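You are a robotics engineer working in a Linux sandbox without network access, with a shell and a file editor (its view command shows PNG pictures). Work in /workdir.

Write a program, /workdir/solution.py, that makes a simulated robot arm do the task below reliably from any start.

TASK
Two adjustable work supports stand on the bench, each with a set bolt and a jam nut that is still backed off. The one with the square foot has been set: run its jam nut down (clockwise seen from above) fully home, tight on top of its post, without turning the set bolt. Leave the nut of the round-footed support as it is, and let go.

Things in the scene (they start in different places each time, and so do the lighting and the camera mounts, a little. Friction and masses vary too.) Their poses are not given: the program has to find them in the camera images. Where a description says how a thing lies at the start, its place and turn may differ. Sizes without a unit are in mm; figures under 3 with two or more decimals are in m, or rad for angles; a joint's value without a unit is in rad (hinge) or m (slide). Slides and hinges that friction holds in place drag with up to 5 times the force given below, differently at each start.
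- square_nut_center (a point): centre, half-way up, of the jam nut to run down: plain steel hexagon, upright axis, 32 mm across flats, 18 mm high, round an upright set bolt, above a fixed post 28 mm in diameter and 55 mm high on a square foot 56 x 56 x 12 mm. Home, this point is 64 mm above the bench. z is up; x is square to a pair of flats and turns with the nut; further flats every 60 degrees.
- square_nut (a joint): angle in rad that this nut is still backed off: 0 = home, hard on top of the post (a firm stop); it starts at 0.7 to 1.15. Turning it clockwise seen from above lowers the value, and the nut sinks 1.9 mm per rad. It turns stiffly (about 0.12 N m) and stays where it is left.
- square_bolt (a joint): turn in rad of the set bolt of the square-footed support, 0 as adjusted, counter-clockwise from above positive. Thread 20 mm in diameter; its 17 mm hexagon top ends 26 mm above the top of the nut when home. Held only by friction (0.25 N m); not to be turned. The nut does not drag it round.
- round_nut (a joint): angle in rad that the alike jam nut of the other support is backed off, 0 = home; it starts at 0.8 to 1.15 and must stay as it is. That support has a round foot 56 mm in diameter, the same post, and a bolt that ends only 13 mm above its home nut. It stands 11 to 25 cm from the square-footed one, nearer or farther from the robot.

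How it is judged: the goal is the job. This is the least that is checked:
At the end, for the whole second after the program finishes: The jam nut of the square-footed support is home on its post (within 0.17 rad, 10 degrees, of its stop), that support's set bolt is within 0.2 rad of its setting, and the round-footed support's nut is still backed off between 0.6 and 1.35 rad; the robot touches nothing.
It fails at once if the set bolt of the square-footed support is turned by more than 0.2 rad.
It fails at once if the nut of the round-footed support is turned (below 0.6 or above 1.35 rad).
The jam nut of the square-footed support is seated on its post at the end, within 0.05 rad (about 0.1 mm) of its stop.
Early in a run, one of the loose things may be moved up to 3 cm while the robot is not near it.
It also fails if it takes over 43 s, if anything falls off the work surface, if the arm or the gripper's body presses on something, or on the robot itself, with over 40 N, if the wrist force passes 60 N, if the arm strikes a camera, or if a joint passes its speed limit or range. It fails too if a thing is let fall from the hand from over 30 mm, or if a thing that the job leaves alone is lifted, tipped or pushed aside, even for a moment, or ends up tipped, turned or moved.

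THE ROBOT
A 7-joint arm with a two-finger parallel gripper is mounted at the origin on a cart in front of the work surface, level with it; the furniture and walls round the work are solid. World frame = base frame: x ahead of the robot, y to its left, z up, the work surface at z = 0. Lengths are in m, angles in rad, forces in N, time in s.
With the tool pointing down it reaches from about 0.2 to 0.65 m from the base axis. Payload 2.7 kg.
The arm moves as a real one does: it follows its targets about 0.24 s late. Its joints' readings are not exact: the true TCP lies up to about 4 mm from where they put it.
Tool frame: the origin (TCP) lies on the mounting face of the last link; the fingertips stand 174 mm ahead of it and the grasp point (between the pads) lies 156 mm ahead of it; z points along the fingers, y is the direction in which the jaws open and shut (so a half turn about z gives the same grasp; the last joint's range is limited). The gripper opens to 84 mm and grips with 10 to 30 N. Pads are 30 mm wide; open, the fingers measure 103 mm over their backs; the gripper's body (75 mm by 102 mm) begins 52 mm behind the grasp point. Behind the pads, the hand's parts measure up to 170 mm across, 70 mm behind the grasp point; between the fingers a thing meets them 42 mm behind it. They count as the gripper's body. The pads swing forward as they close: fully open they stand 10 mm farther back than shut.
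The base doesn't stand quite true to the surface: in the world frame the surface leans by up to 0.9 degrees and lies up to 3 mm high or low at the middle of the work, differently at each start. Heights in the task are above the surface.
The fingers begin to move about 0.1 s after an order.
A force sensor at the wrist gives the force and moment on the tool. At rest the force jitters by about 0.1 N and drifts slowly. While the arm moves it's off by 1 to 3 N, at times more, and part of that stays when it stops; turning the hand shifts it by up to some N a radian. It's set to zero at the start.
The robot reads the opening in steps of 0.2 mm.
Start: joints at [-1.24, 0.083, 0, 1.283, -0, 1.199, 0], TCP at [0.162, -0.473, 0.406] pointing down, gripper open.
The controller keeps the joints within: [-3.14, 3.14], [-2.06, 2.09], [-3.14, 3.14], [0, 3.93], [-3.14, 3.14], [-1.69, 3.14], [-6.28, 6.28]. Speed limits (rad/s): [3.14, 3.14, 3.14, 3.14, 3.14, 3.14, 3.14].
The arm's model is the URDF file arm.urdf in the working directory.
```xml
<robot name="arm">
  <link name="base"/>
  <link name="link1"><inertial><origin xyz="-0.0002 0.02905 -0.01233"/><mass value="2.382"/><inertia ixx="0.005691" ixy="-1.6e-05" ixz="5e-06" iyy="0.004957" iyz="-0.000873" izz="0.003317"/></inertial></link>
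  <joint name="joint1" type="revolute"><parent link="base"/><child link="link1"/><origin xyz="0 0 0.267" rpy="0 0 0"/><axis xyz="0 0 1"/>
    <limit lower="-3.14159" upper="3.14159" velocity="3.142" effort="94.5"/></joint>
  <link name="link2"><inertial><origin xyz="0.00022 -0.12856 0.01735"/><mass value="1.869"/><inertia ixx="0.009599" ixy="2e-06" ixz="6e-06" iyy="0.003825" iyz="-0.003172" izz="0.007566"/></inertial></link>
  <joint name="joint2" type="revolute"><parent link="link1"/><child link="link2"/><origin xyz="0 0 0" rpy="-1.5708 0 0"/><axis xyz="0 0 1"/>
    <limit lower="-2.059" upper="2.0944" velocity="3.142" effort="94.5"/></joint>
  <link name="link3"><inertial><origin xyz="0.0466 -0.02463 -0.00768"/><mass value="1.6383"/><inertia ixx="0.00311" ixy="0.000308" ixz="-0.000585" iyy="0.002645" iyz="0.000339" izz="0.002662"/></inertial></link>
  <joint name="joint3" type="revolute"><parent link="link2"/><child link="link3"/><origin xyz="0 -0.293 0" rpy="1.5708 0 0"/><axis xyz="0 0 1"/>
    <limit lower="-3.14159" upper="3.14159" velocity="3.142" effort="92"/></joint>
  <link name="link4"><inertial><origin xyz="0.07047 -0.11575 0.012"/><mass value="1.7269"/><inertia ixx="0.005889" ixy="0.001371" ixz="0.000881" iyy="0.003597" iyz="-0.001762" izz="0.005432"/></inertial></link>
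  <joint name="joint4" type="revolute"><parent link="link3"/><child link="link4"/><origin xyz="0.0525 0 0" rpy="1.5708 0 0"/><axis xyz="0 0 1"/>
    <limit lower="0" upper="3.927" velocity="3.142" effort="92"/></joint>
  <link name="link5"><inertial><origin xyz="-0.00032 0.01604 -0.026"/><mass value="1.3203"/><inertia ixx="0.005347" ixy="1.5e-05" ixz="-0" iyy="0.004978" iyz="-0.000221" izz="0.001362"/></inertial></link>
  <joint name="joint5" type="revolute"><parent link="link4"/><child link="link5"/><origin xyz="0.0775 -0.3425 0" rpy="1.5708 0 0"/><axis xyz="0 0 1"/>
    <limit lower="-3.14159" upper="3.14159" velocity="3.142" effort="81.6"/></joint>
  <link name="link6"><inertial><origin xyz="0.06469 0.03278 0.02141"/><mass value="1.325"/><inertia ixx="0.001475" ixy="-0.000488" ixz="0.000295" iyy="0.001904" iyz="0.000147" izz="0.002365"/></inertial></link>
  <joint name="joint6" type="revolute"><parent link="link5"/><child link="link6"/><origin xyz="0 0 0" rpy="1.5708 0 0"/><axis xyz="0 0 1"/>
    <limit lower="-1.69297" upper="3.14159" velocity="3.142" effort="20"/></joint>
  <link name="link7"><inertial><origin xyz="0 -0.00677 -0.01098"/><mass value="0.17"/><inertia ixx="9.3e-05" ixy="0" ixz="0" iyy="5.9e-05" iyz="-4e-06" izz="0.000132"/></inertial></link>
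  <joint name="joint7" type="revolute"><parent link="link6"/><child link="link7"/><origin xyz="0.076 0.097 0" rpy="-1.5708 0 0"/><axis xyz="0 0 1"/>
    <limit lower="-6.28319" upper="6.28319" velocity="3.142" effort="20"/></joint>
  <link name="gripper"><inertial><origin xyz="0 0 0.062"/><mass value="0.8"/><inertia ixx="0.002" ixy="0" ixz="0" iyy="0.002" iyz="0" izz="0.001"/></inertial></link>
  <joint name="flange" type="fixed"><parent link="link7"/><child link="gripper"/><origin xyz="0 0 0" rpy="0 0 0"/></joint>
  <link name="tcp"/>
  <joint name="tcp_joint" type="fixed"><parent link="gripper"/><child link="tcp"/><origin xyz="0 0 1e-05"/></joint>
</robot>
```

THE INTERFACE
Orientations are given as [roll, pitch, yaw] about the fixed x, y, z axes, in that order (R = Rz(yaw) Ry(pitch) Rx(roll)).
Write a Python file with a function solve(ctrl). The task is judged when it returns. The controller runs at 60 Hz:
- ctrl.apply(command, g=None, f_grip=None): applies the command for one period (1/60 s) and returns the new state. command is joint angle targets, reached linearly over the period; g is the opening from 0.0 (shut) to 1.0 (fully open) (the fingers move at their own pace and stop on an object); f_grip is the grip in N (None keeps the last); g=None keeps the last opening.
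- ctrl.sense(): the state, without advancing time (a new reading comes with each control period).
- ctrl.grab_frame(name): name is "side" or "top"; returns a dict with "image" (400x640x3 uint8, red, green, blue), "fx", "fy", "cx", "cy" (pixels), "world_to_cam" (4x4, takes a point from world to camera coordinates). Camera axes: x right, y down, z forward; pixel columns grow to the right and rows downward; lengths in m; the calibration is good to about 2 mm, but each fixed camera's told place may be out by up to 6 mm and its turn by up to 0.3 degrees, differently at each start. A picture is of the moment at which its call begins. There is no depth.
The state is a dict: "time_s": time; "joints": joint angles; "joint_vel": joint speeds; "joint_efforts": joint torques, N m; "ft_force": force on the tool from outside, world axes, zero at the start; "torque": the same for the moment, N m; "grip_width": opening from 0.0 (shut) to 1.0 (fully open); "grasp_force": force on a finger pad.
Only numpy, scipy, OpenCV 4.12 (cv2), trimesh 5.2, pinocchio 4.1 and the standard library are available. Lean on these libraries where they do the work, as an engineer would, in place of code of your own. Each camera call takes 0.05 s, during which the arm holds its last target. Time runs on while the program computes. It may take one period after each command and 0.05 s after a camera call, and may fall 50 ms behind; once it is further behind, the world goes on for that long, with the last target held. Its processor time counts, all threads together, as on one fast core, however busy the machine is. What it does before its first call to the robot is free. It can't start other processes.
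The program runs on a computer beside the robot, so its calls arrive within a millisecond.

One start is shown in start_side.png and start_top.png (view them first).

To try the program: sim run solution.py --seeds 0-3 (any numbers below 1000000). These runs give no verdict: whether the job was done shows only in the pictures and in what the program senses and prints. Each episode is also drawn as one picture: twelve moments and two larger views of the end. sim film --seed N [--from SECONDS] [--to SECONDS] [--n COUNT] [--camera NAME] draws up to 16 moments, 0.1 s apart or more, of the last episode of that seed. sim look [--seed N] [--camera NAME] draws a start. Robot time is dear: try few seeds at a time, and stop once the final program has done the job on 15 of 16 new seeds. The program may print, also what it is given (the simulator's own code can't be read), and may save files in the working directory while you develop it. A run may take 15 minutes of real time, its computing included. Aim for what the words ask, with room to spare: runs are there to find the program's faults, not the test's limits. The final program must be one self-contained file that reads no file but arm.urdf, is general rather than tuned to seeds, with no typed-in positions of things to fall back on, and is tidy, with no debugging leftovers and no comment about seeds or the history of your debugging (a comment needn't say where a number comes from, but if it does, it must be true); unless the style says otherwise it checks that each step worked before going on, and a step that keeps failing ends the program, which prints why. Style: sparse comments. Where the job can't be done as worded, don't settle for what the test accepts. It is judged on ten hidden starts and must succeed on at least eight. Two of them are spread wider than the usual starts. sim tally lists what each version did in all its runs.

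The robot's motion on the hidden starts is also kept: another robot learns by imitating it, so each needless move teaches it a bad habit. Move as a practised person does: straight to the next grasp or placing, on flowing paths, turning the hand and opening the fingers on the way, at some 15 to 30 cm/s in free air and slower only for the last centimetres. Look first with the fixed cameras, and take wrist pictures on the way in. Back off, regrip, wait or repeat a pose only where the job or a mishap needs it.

View /workdir/start_side.png

View /workdir/start_top.png

```bash
cd /workdir; ls -la; sim --help; sim run --help; sim look --help; nproc; which python python3; python3 -c "import cv2,pinocchio,scipy;print(scipy.__version__)"; python3 -c "import matplotlib"
```

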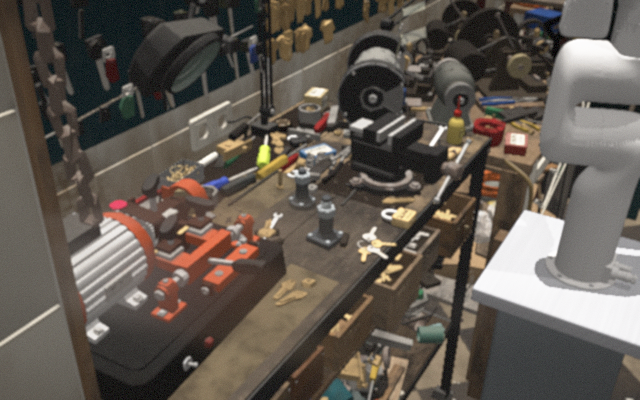

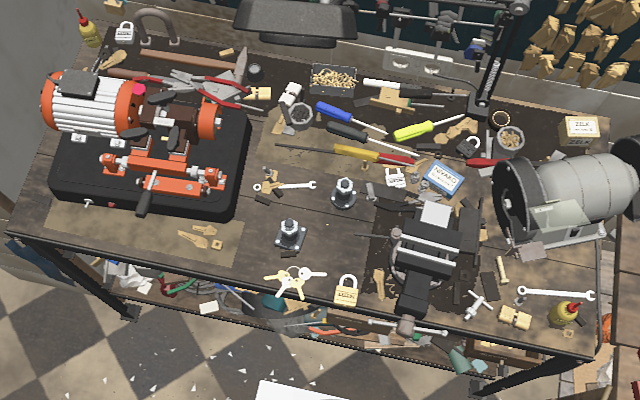

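```text
total 892
drwxr-xr-x  3 agent agent   4096 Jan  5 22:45 .
drwxr-xr-x 23 root  root    4096 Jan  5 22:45 ..
-rw-r--r--  1 agent agent   3500 Jan  1  1970 arm.urdf
drwxr-xr-x  2 agent agent   4096 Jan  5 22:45 pics
-rw-r--r--  1 agent agent 468768 Jan  1  1970 start_side.png
-rw-r--r--  1 agent agent 424571 Jan  1  1970 start_top.png
usage: sim [-h] {run,look,film,tally} ...

positional arguments:
  {run,look,film,tally}

options:
  -h, --help            show this help message and exit
usage: sim run [-h] [--seeds SEEDS] [--film] program

positional arguments:
  program

options:
  -h, --help     show this help message and exit
  --seeds SEEDS
  --film
usage: sim look [-h] [--seed SEED] [--camera CAMERA]

options:
  -h, --help       show this help message and exit
  --seed SEED
  --camera CAMERA
4
/bin/python
/bin/python3
1.16.1
Traceback (most recent call last):
  File "<string>", line 1, in <module>
    import matplotlib
ModuleNotFoundError: No module named 'matplotlib'
```

```bash
cd /workdir; mkdir -p data; cat > cap.py <<'E'
import numpy as np, pickle, os, time
def solve(ctrl):
    fr=[{n:ctrl.grab_frame(n) for n in("top","side")} for _ in range(4)]
    s=ctrl.sense()
    tag="%d"%(abs(fr[0]["top"]["world_to_cam"][0][3])*1e7)
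    pickle.dump(fr,open(f"data/cap_{tag}.pkl","wb"))
    print("tag",tag)
    print(s)
    for n in fr[0]:
        f=fr[0][n]; print(n,{k:v for k,v in f.items() if k not in("image","world_to_cam")}, np.linalg.inv(f["world_to_cam"]).round(3))
E
time sim run cap.py --seeds 0-3; sim look --seed 5; ls pics data
```

```text
seed 0: ran (1.7 s)
  peaks (forces smoothed over 0.04 s; joint_speed as a share of its limit): {'wrist_N': 0.02, 'joint_speed': 0.0}
  printed:
    tag 510799
    {'time_s': 0.4, 'joints': array([-1.23999411e+00,  8.33957719e-02, -1.73817617e-06,  1.28278932e+00,
           -1.25413084e-05,  1.19941009e+00,  1.05116267e-06]), 'joint_vel': array([ 0.00190777,  0.00070314, -0.00097875,  0.00109977,  0.00111364,
           -0.0002525 , -0.00143201]), 'joint_efforts': array([-6.47350322e-02, -2.10348709e+01, -8.54641456e-02,  1.58567549e+01,
            7.32722897e-02, -1.57303094e+00, -7.91994812e-03]), 'ft_force': array([0.07909575, 0.15964314, 0.07941474]), 'torque': array([0.00108353, 0.00214757, 0.00485662]), 'grasp_force': 0.0, 'grip_width': 0.9994285714285713}
    top {'fx': 652.3901983976475, 'fy': 652.3901983976475, 'cx': 321.07237338287575, 'cy': 204.66145179340123} [[ 0.158 -0.919  0.361  0.034]
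     [-0.987 -0.145  0.064  0.049]
     [-0.006 -0.367 -0.93   1.294]
     [ 0.     0.     0.     1.   ]]
    side {'fx': 654.8158877904768, 'fy': 654.8158877904768, 'cx': 310.1620603783585, 'cy': 199.0358253870638} [[-0.864 -0.234  0.445 -0.105]
     [-0.502  0.432 -0.749  1.103]
     [-0.017 -0.871 -0.491  0.724]
     [ 0.     0.     0.     1.   ]]
seed 1: ran (1.7 s)
  peaks (forces smoothed over 0.04 s; joint_speed as a share of its limit): {'wrist_N': 0.01, 'joint_speed': 0.0}
  printed:
    tag 577715
    {'time_s': 0.4, 'joints': array([-1.23999190e+00,  8.33987508e-02,  1.14900725e-05,  1.28279699e+00,
           -2.46403217e-06,  1.19940056e+00,  9.39247684e-07]), 'joint_vel': array([ 0.00012429, -0.0001584 , -0.00312895, -0.00179007,  0.0021588 ,
           -0.00221648,  0.00039621]), 'joint_efforts': array([ 2.65015205e-01, -2.11156549e+01,  2.08752788e-01,  1.58396444e+01,
            9.55065466e-02, -1.58823795e+00, -1.23970116e-02]), 'ft_force': array([ 0.21829047,  0.0212501 , -0.05485636]), 'torque': array([-0.0020519 , -0.00045174,  0.00541877]), 'grasp_force': 0.0, 'grip_width': 0.9994285714285713}
    top {'fx': 652.3901983976475, 'fy': 652.3901983976475, 'cx': 321.07237338287575, 'cy': 204.66145179340123} [[ 0.123 -0.937  0.327  0.05 ]
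     [-0.992 -0.113  0.051  0.05 ]
     [-0.011 -0.331 -0.944  1.293]
     [ 0.     0.     0.     1.   ]]
    side {'fx': 654.8158877904768, 'fy': 654.8158877904768, 'cx': 310.1620603783585, 'cy': 199.0358253870638} [[-0.873 -0.251  0.418 -0.079]
     [-0.488  0.441 -0.754  1.115]
     [ 0.005 -0.862 -0.507  0.742]
     [ 0.     0.     0.     1.   ]]
seed 2: ran (1.7 s)
  peaks (forces smoothed over 0.04 s; joint_speed as a share of its limit): {'wrist_N': 0.03, 'joint_speed': 0.0}
  printed:
    tag 540442
    {'time_s': 0.4, 'joints': array([-1.24000814e+00,  8.34003816e-02,  2.91741692e-06,  1.28279966e+00,
            7.45181492e-06,  1.19940479e+00, -9.47078756e-06]), 'joint_vel': array([ 1.65460126e-03, -7.85383701e-05,  1.08054840e-03,  1.42239333e-04,
           -3.11509521e-04, -5.90352884e-04, -8.54666070e-04]), 'joint_efforts': array([-1.15394297e-01, -2.10072415e+01, -1.38128271e-01,  1.58615054e+01,
            7.53275710e-02, -1.56600163e+00,  7.61722341e-03]), 'ft_force': array([ 0.17746489, -0.11668127,  0.12757856]), 'torque': array([0.00373425, 0.00335358, 0.00461996]), 'grasp_force': 0.0, 'grip_width': 0.9994285714285713}
    top {'fx': 652.3901983976475, 'fy': 652.3901983976475, 'cx': 321.07237338287575, 'cy': 204.66145179340123} [[ 0.136 -0.924  0.356  0.016]
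     [-0.99  -0.119  0.07   0.028]
     [-0.022 -0.362 -0.932  1.314]
     [ 0.     0.     0.     1.   ]]
    side {'fx': 654.8158877904768, 'fy': 654.8158877904768, 'cx': 310.1620603783585, 'cy': 199.0358253870638} [[-0.86  -0.233  0.453 -0.085]
     [-0.509  0.446 -0.736  1.101]
     [-0.031 -0.864 -0.503  0.739]
     [ 0.     0.     0.     1.   ]]
seed 3: ran (1.7 s)
  peaks (forces smoothed over 0.04 s; joint_speed as a share of its limit): {'wrist_N': 0.01, 'joint_speed': 0.0}
  printed:
    tag 362419
    {'time_s': 0.4, 'joints': array([-1.24000548e+00,  8.34027680e-02, -9.27403687e-06,  1.28278760e+00,
            1.13741298e-08,  1.19940402e+00,  1.48408980e-05]), 'joint_vel': array([-0.00147443,  0.0017271 , -0.00136203, -0.00153777, -0.0014297 ,
            0.00199453, -0.00108738]), 'joint_efforts': array([ -0.31552649, -21.19822727,  -0.35499829,  15.82109503,
             0.05302899,  -1.56849576,   0.02416537]), 'ft_force': array([-0.0359152 , -0.15569819,  0.0102518 ]), 'torque': array([ 0.00040312, -0.0032428 , -0.00473226]), 'grasp_force': 0.0, 'grip_width': 0.9994285714285713}
    top {'fx': 652.3901983976475, 'fy': 652.3901983976475, 'cx': 321.07237338287575, 'cy': 204.66145179340123} [[ 0.172 -0.918  0.358  0.016]
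     [-0.985 -0.159  0.066  0.035]
     [-0.003 -0.364 -0.931  1.302]
     [ 0.     0.     0.     1.   ]]
    side {'fx': 654.8158877904768, 'fy': 654.8158877904768, 'cx': 310.1620603783585, 'cy': 199.0358253870638} [[-0.842 -0.276  0.463 -0.117]
     [-0.539  0.412 -0.734  1.104]
     [ 0.011 -0.868 -0.496  0.72 ]
     [ 0.     0.     0.     1.   ]]
4 run
picture: /workdir/pics/look_1.png
data:
cap_362419.pkl
cap_510799.pkl
cap_540442.pkl
cap_577715.pkl

pics:
look_1.png

real	0m12.736s
user	0m0.029s
sys	0m0.004s
```

View /workdir/pics/look_1.png

```bash
cd /workdir; cd data; mv cap_510799.pkl s0.pkl; mv cap_577715.pkl s1.pkl; mv cap_540442.pkl s2.pkl; mv cap_362419.pkl s3.pkl; cd ..; cat > v.py <<'E'
import pickle,numpy as np,cv2
def proj(f,p):
    c=f["world_to_cam"][:3,:3]@p+f["world_to_cam"][:3,3]; return np.array([f["fx"]*c[0]/c[2]+f["cx"],f["fy"]*c[1]/c[2]+f["cy"]])
for n in("top","side"):
    T=[]
    for s in range(4):
        fr=pickle.load(open(f"data/s{s}.pkl","rb"))
        st=np.array([f[n]["image"] for f in fr],float); print(n,st.std(0,ddof=1).mean())
        im=st.mean(0).astype(np.uint8)[...,::-1]
        u,v=proj(fr[0][n],np.array([.47,0,.04])).astype(int)
        T.append(cv2.resize(im[v-70:v+70,u-100:u+80],None,fx=5,fy=5,interpolation=cv2.INTER_CUBIC))
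    cv2.imwrite(f"pics/z_{n}.png",np.vstack([np.hstack(T[:2]),np.hstack(T[2:])]))
E
python v.py
```

View /workdir/pics/z_top.png

View /workdir/pics/z_side.png

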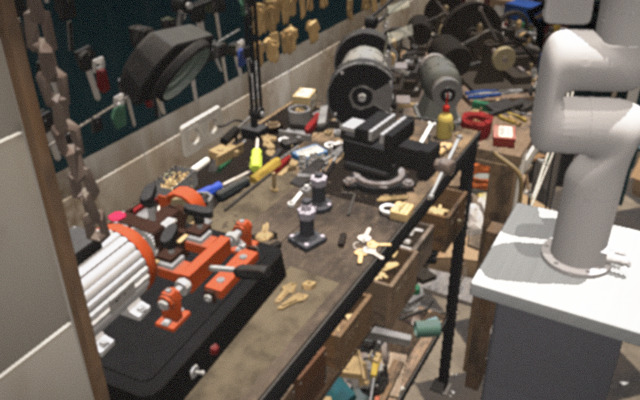

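```text
top 0.4279429511082097
top 0.4330284684586835
top 0.4283615882218541
top 0.4323741364444154
side 2.6625914893982583
side 2.3915876719293494
side 2.5006273971716806
side 2.565672079306727
```

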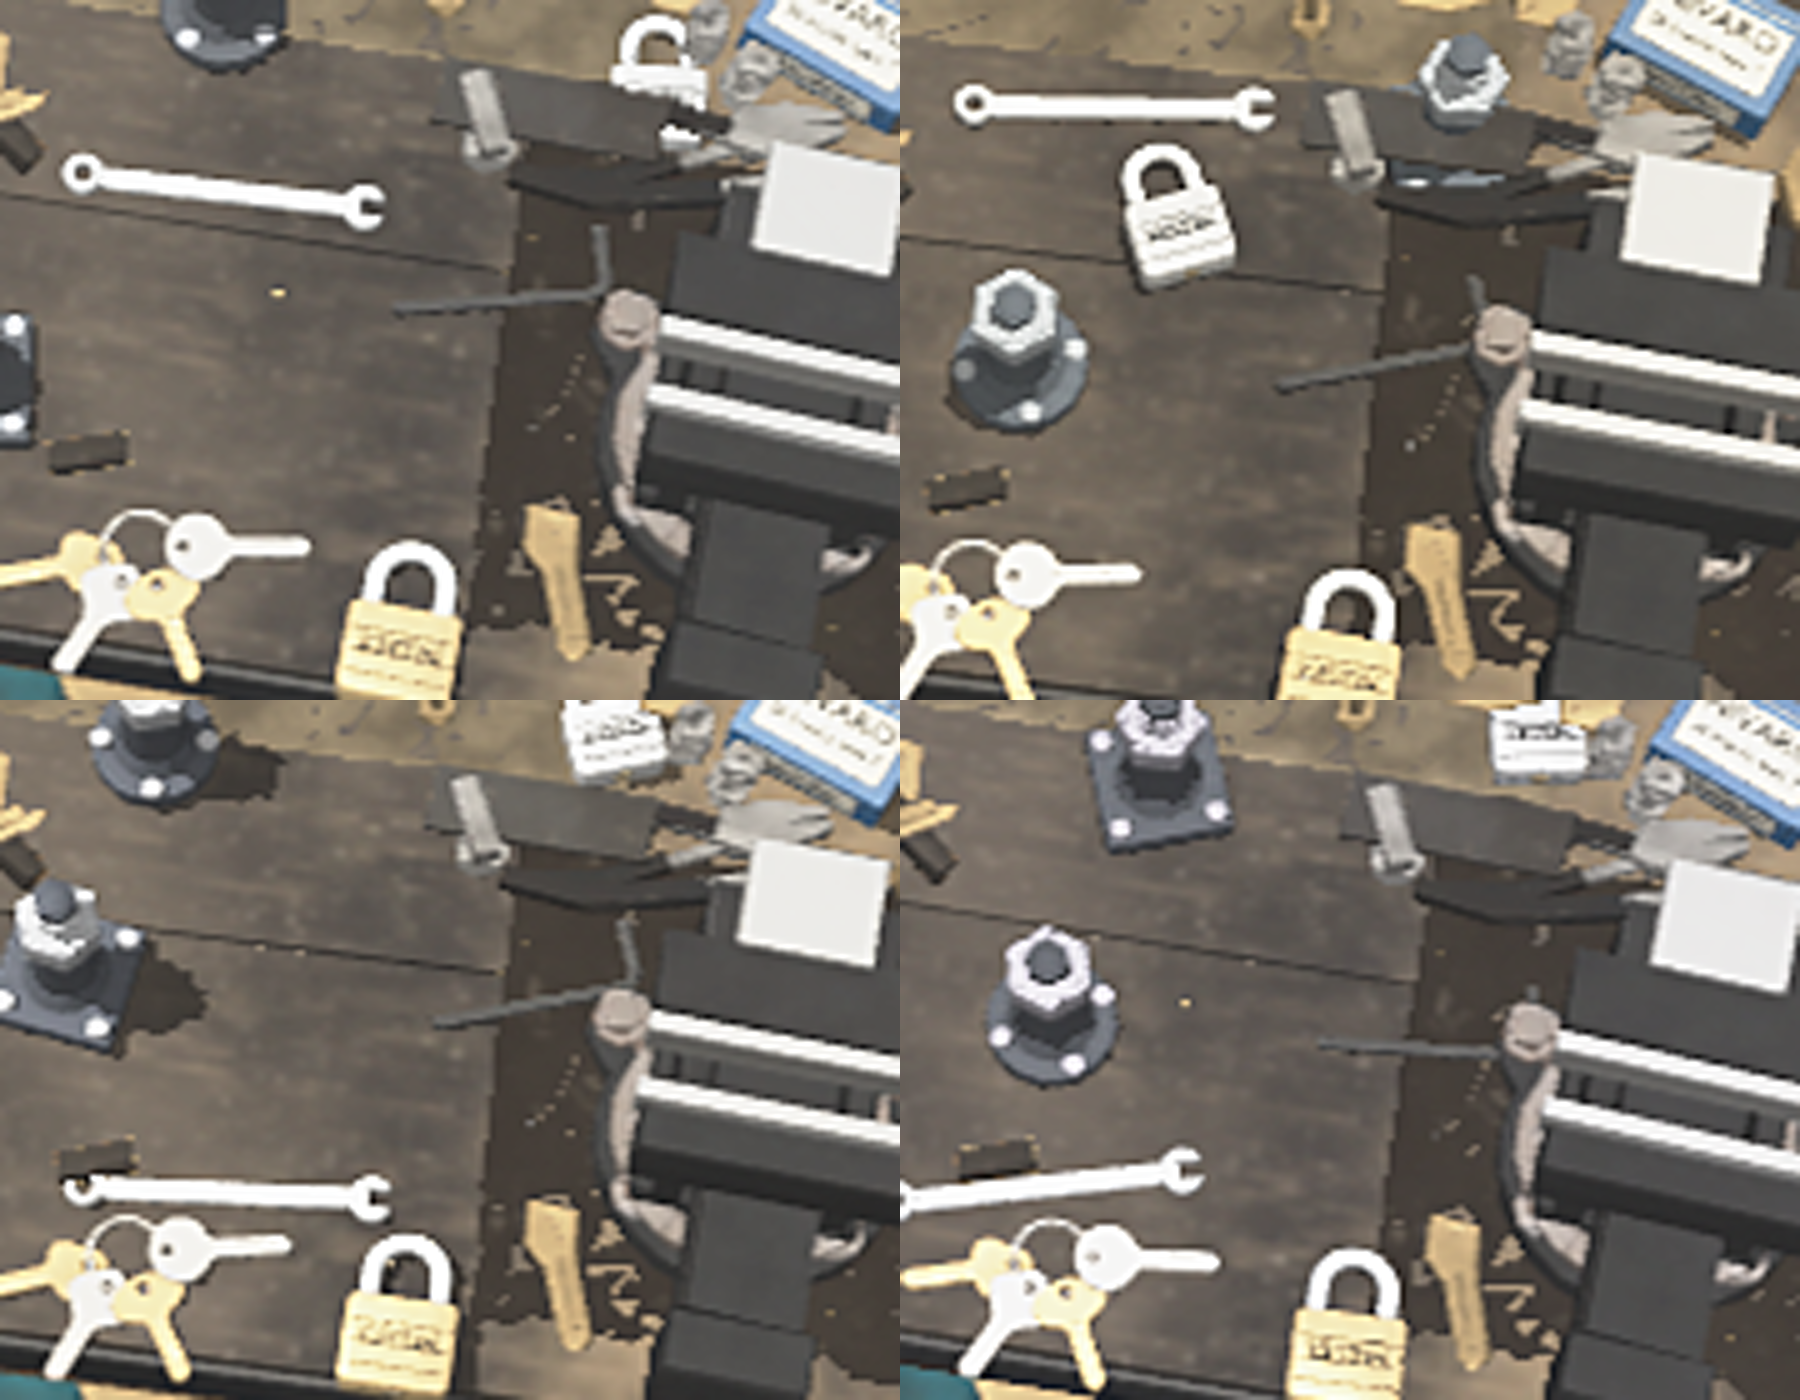

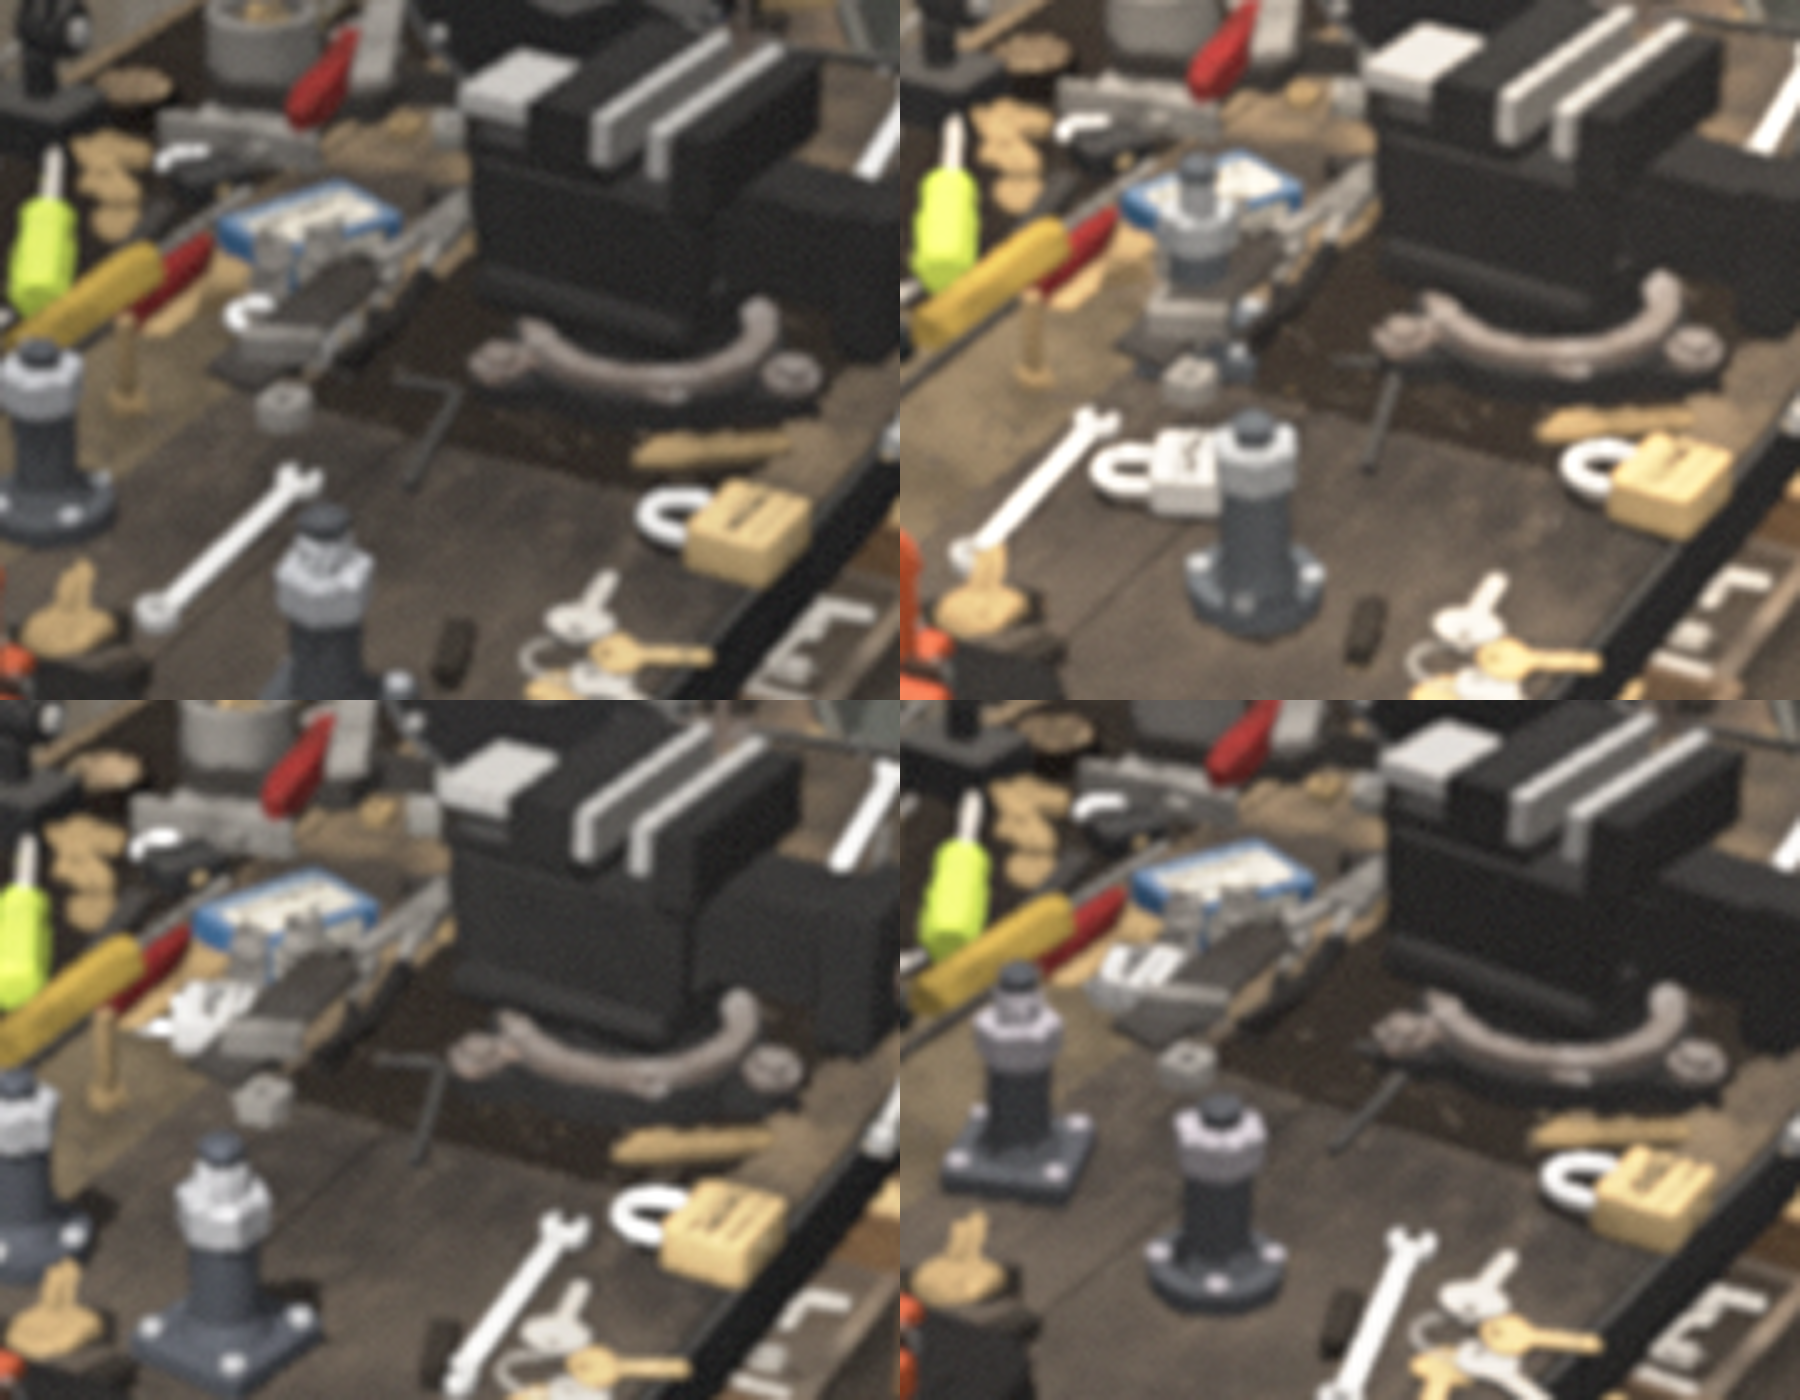

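```bash
cd /workdir; cat > cap.py <<'E'
import numpy as np, pickle
def solve(ctrl):
    fr=[{n:ctrl.grab_frame(n) for n in("top","side")} for _ in range(2)]
    tag="%d"%(abs(fr[0]["top"]["world_to_cam"][0][3])*1e9)
    pickle.dump(fr,open(f"data/cap_{tag}.pkl","wb"))
    print("tag",tag)
E
sim run cap.py --seeds 4-19 | awk '/^seed/{s=$2;sub(":","",s)} /tag/{system("mv data/cap_"$2".pkl data/s"s".pkl")}'; ls data
cat > v.py <<'E'
import pickle,numpy as np,cv2
def proj(f,p):
    c=f["world_to_cam"][:3,:3]@p+f["world_to_cam"][:3,3]; return np.array([f["fx"]*c[0]/c[2]+f["cx"],f["fy"]*c[1]/c[2]+f["cy"]])
for n in("top","side"):
    T=[]
    for s in range(20):
        fr=pickle.load(open(f"data/s{s}.pkl","rb"))
        im=fr[0][n]["image"][...,::-1]
        u,v=proj(fr[0][n],np.array([.5,0.08,.04])).astype(int)
        t=cv2.resize(im[v-60:v+60,u-65:u+65],None,fx=3,fy=3,interpolation=cv2.INTER_CUBIC)
        cv2.putText(t,str(s),(5,20),0,.7,(0,255,0),2);T.append(t)
    cv2.imwrite(f"pics/z_{n}.png",np.vstack([np.hstack(T[i:i+5]) for i in range(0,20,5)]))
E
python v.py
```

View /workdir/pics/z_top.png

View /workdir/pics/z_side.png

```text
s0.pkl
s1.pkl
s10.pkl
s11.pkl
s12.pkl
s13.pkl
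s14.pkl
s15.pkl
s16.pkl
s17.pkl
s18.pkl
s19.pkl
s2.pkl
s3.pkl
s4.pkl
s5.pkl
s6.pkl
s7.pkl
s8.pkl
s9.pkl
```

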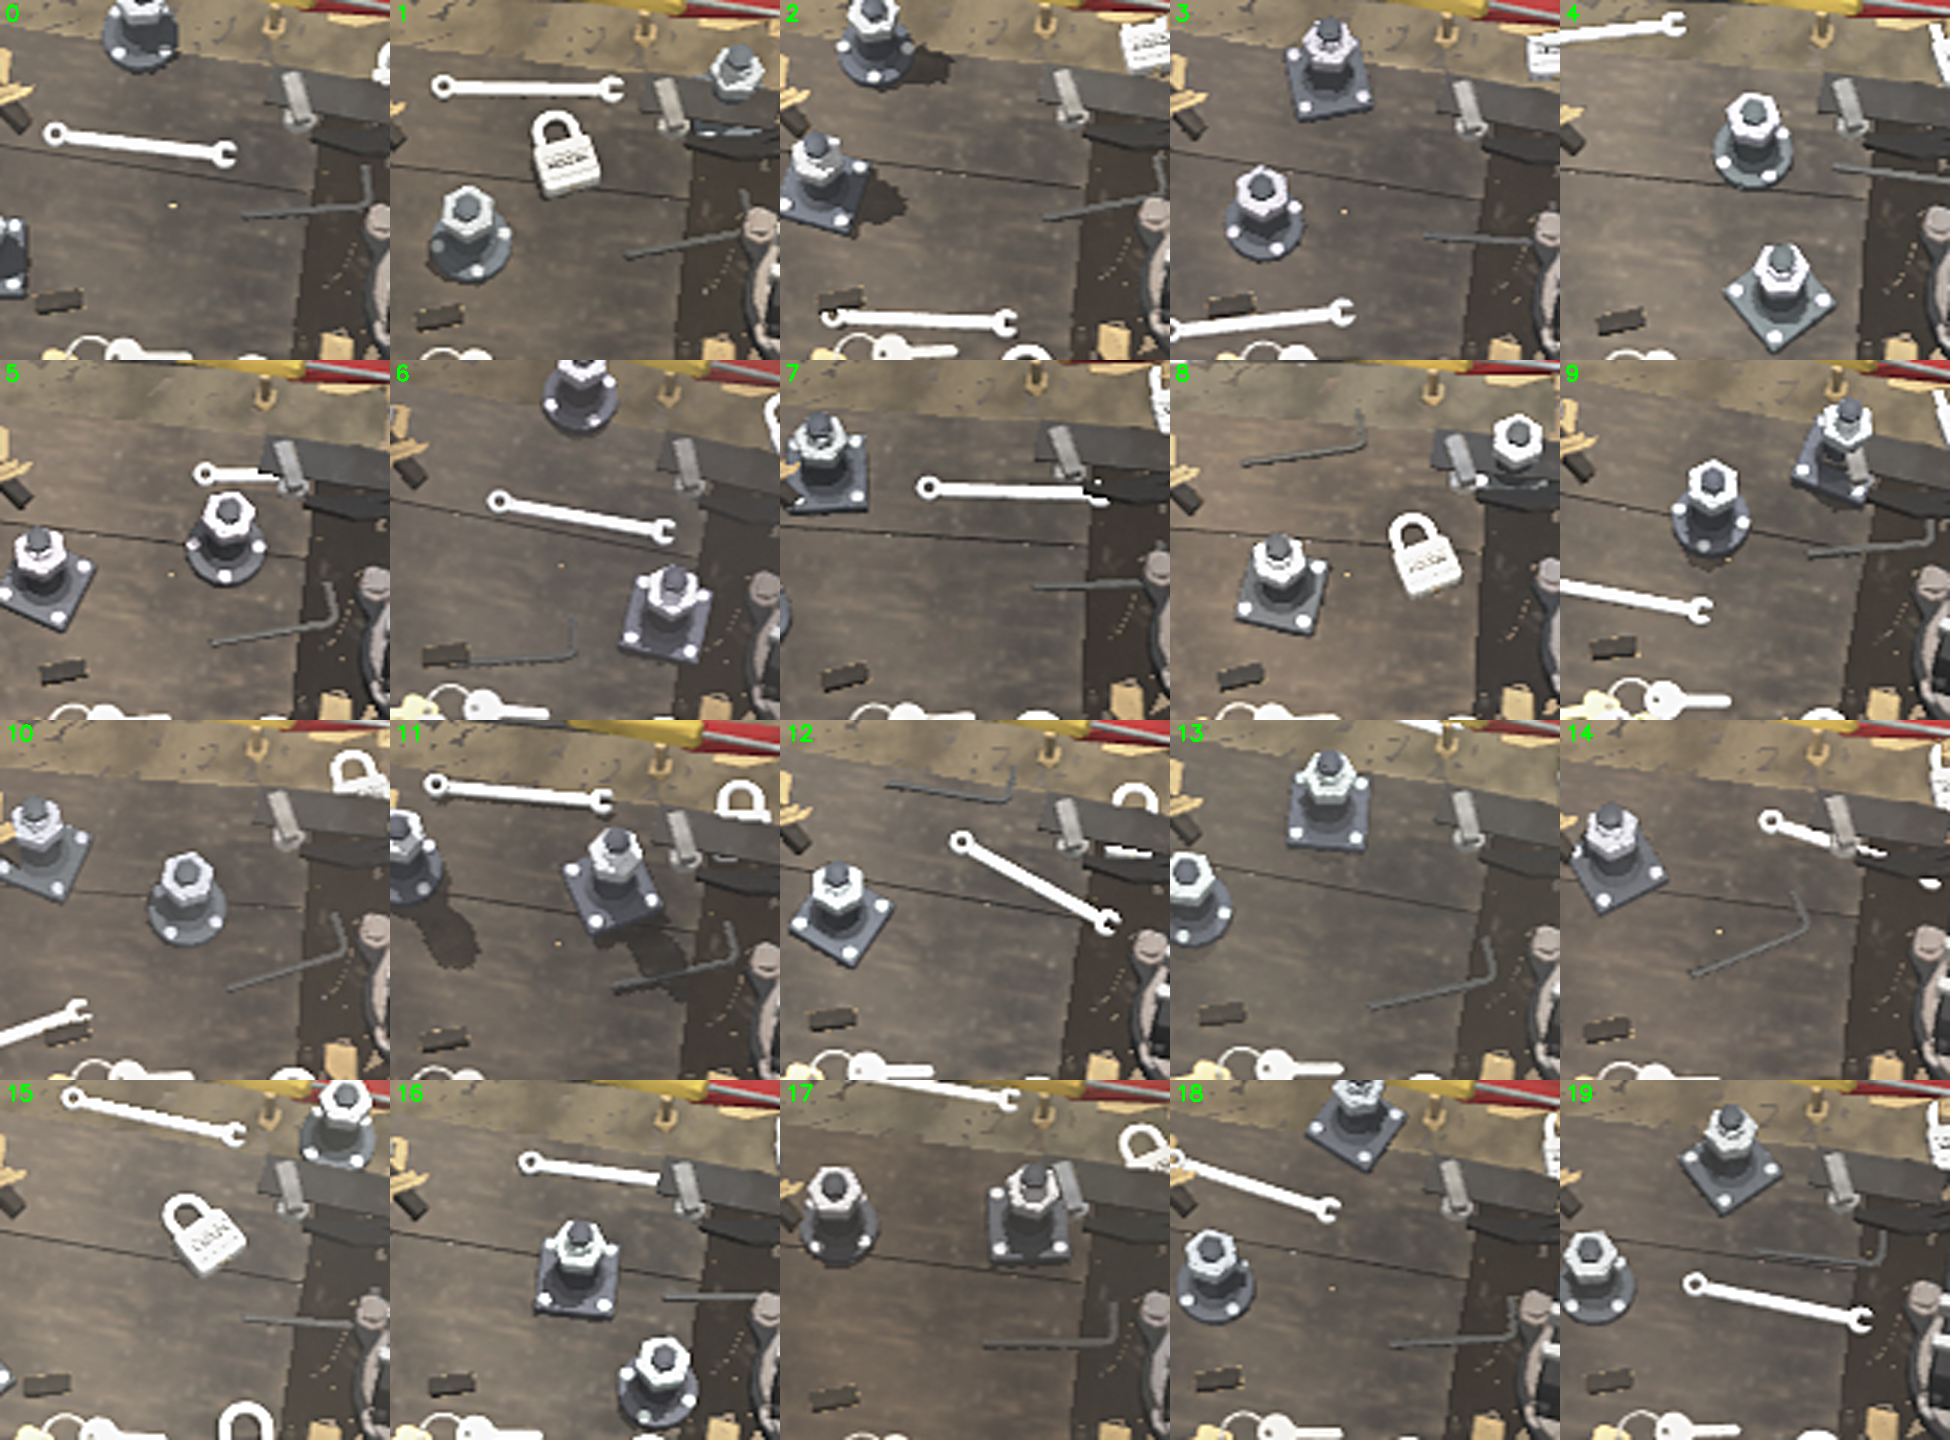

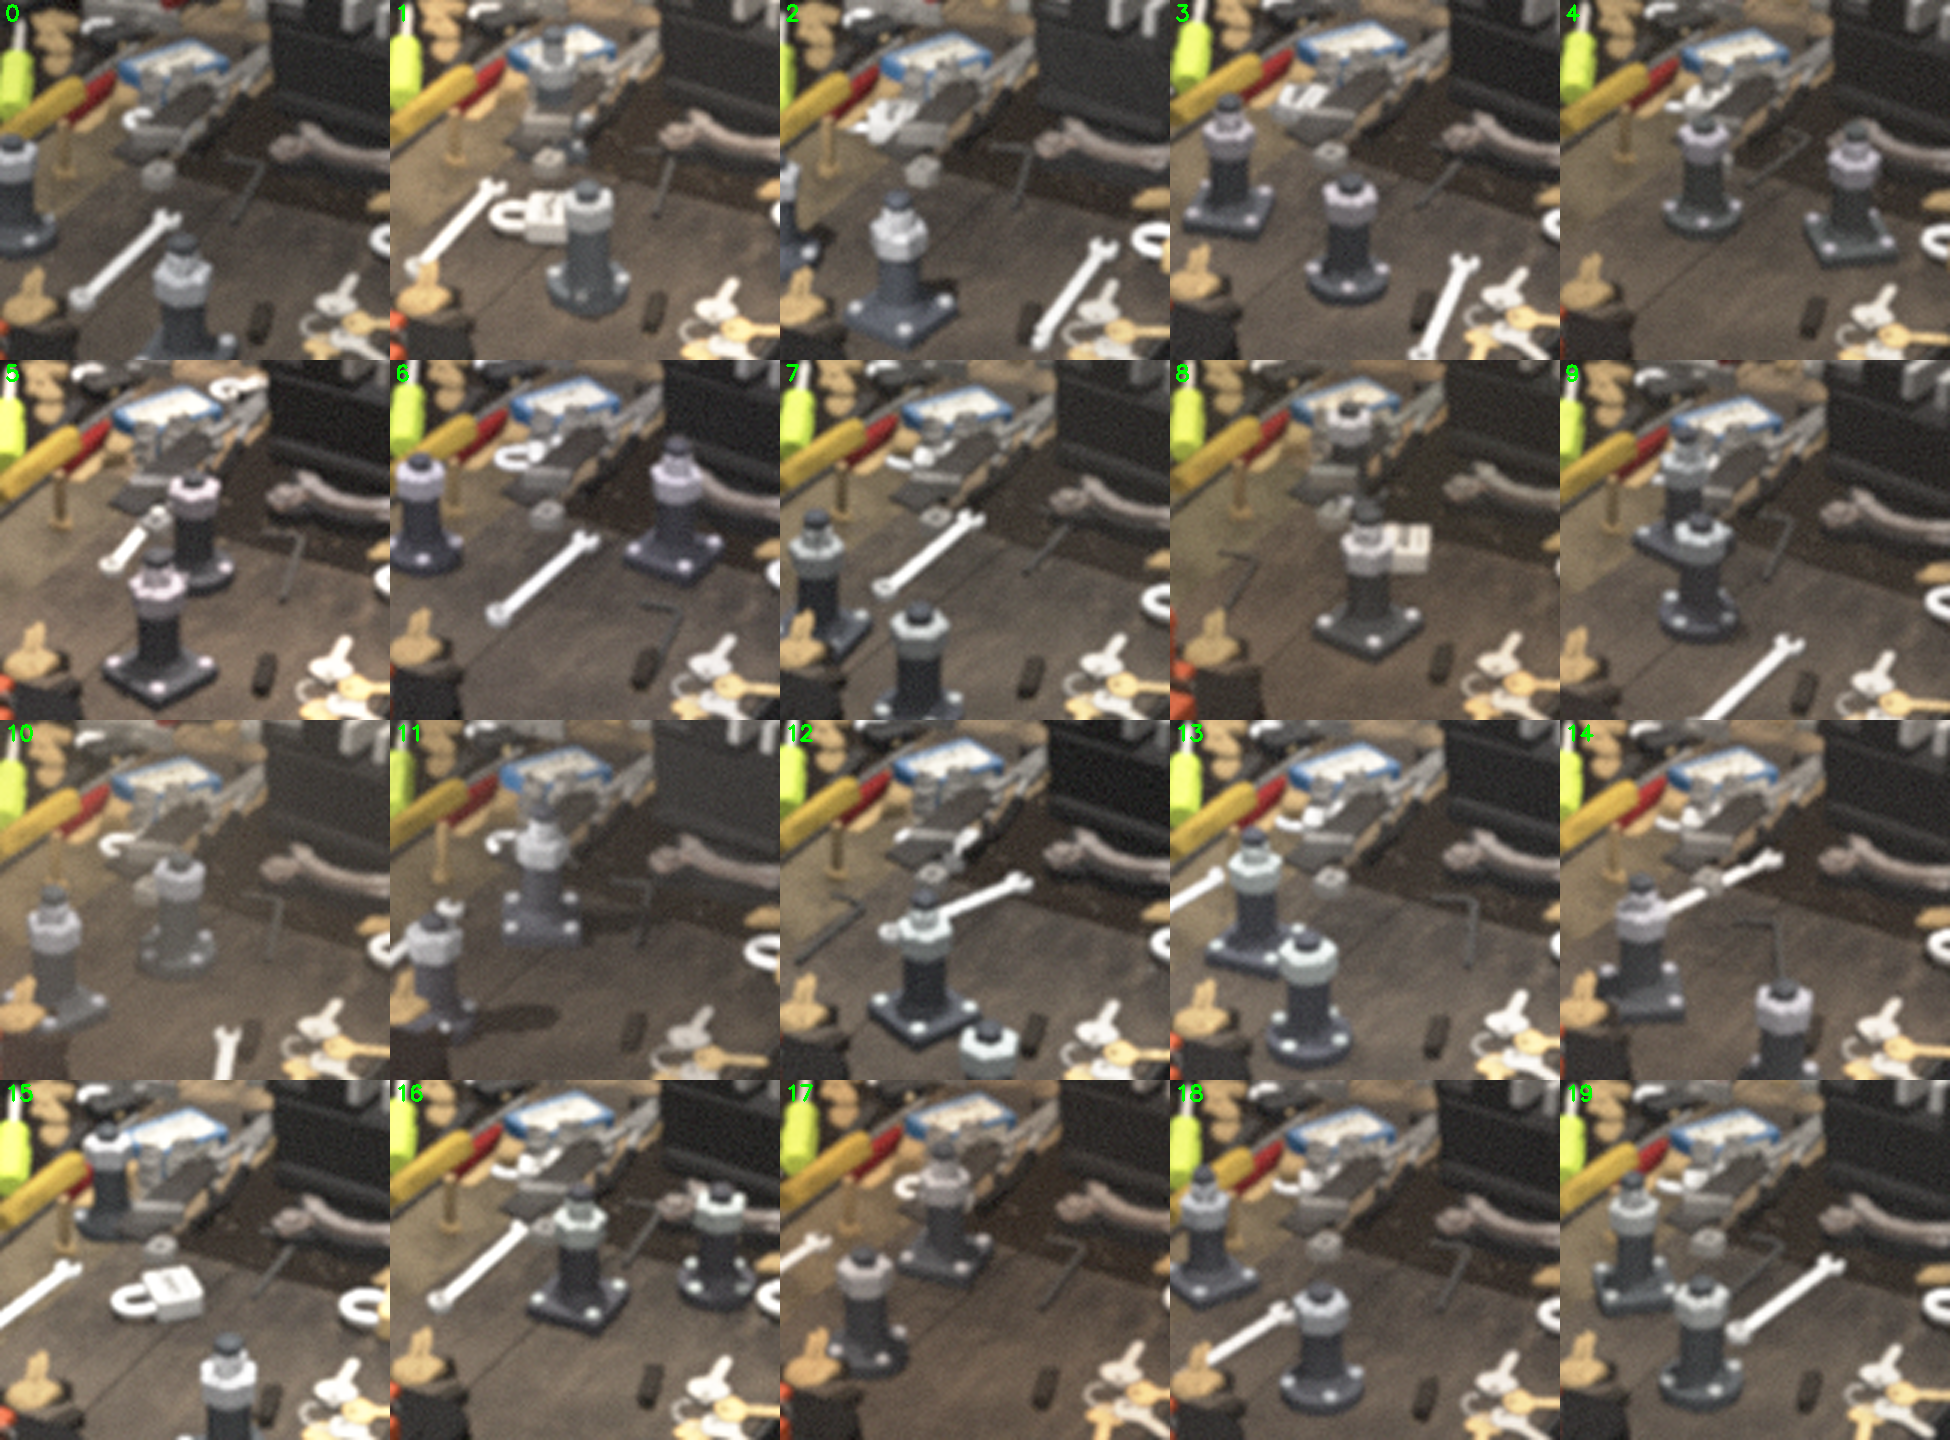

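```bash
cd /workdir; cat > v2.py <<'E'
import pickle,numpy as np,cv2
from v import proj
R=[]
for n,L in(("top",[(4,220,285),(4,192,135),(13,158,80),(6,278,252),(17,250,135)]),("side",[(4,292,195),(4,142,175),(2,120,265),(6,285,150),(3,178,240)])):
    T=[]
    for s,a,b in L:
        fr=pickle.load(open(f"data/s{s}.pkl","rb"))
        im=np.mean([f[n]["image"][...,::-1] for f in fr],0).astype(np.uint8)
        u,v=proj(fr[0][n],np.array([.5,0.08,.04])).astype(int)+[a//3-65,b//3-60]
        h=22 if n=="top" else 30
        T.append(cv2.resize(im[v-h:v+h,u-h:u+h],(352,352),interpolation=cv2.INTER_NEAREST if n=="top" else cv2.INTER_CUBIC))
    R.append(np.hstack(T))
cv2.imwrite("pics/z.png",np.vstack(R))
E
python v2.py
```

View /workdir/pics/z.png

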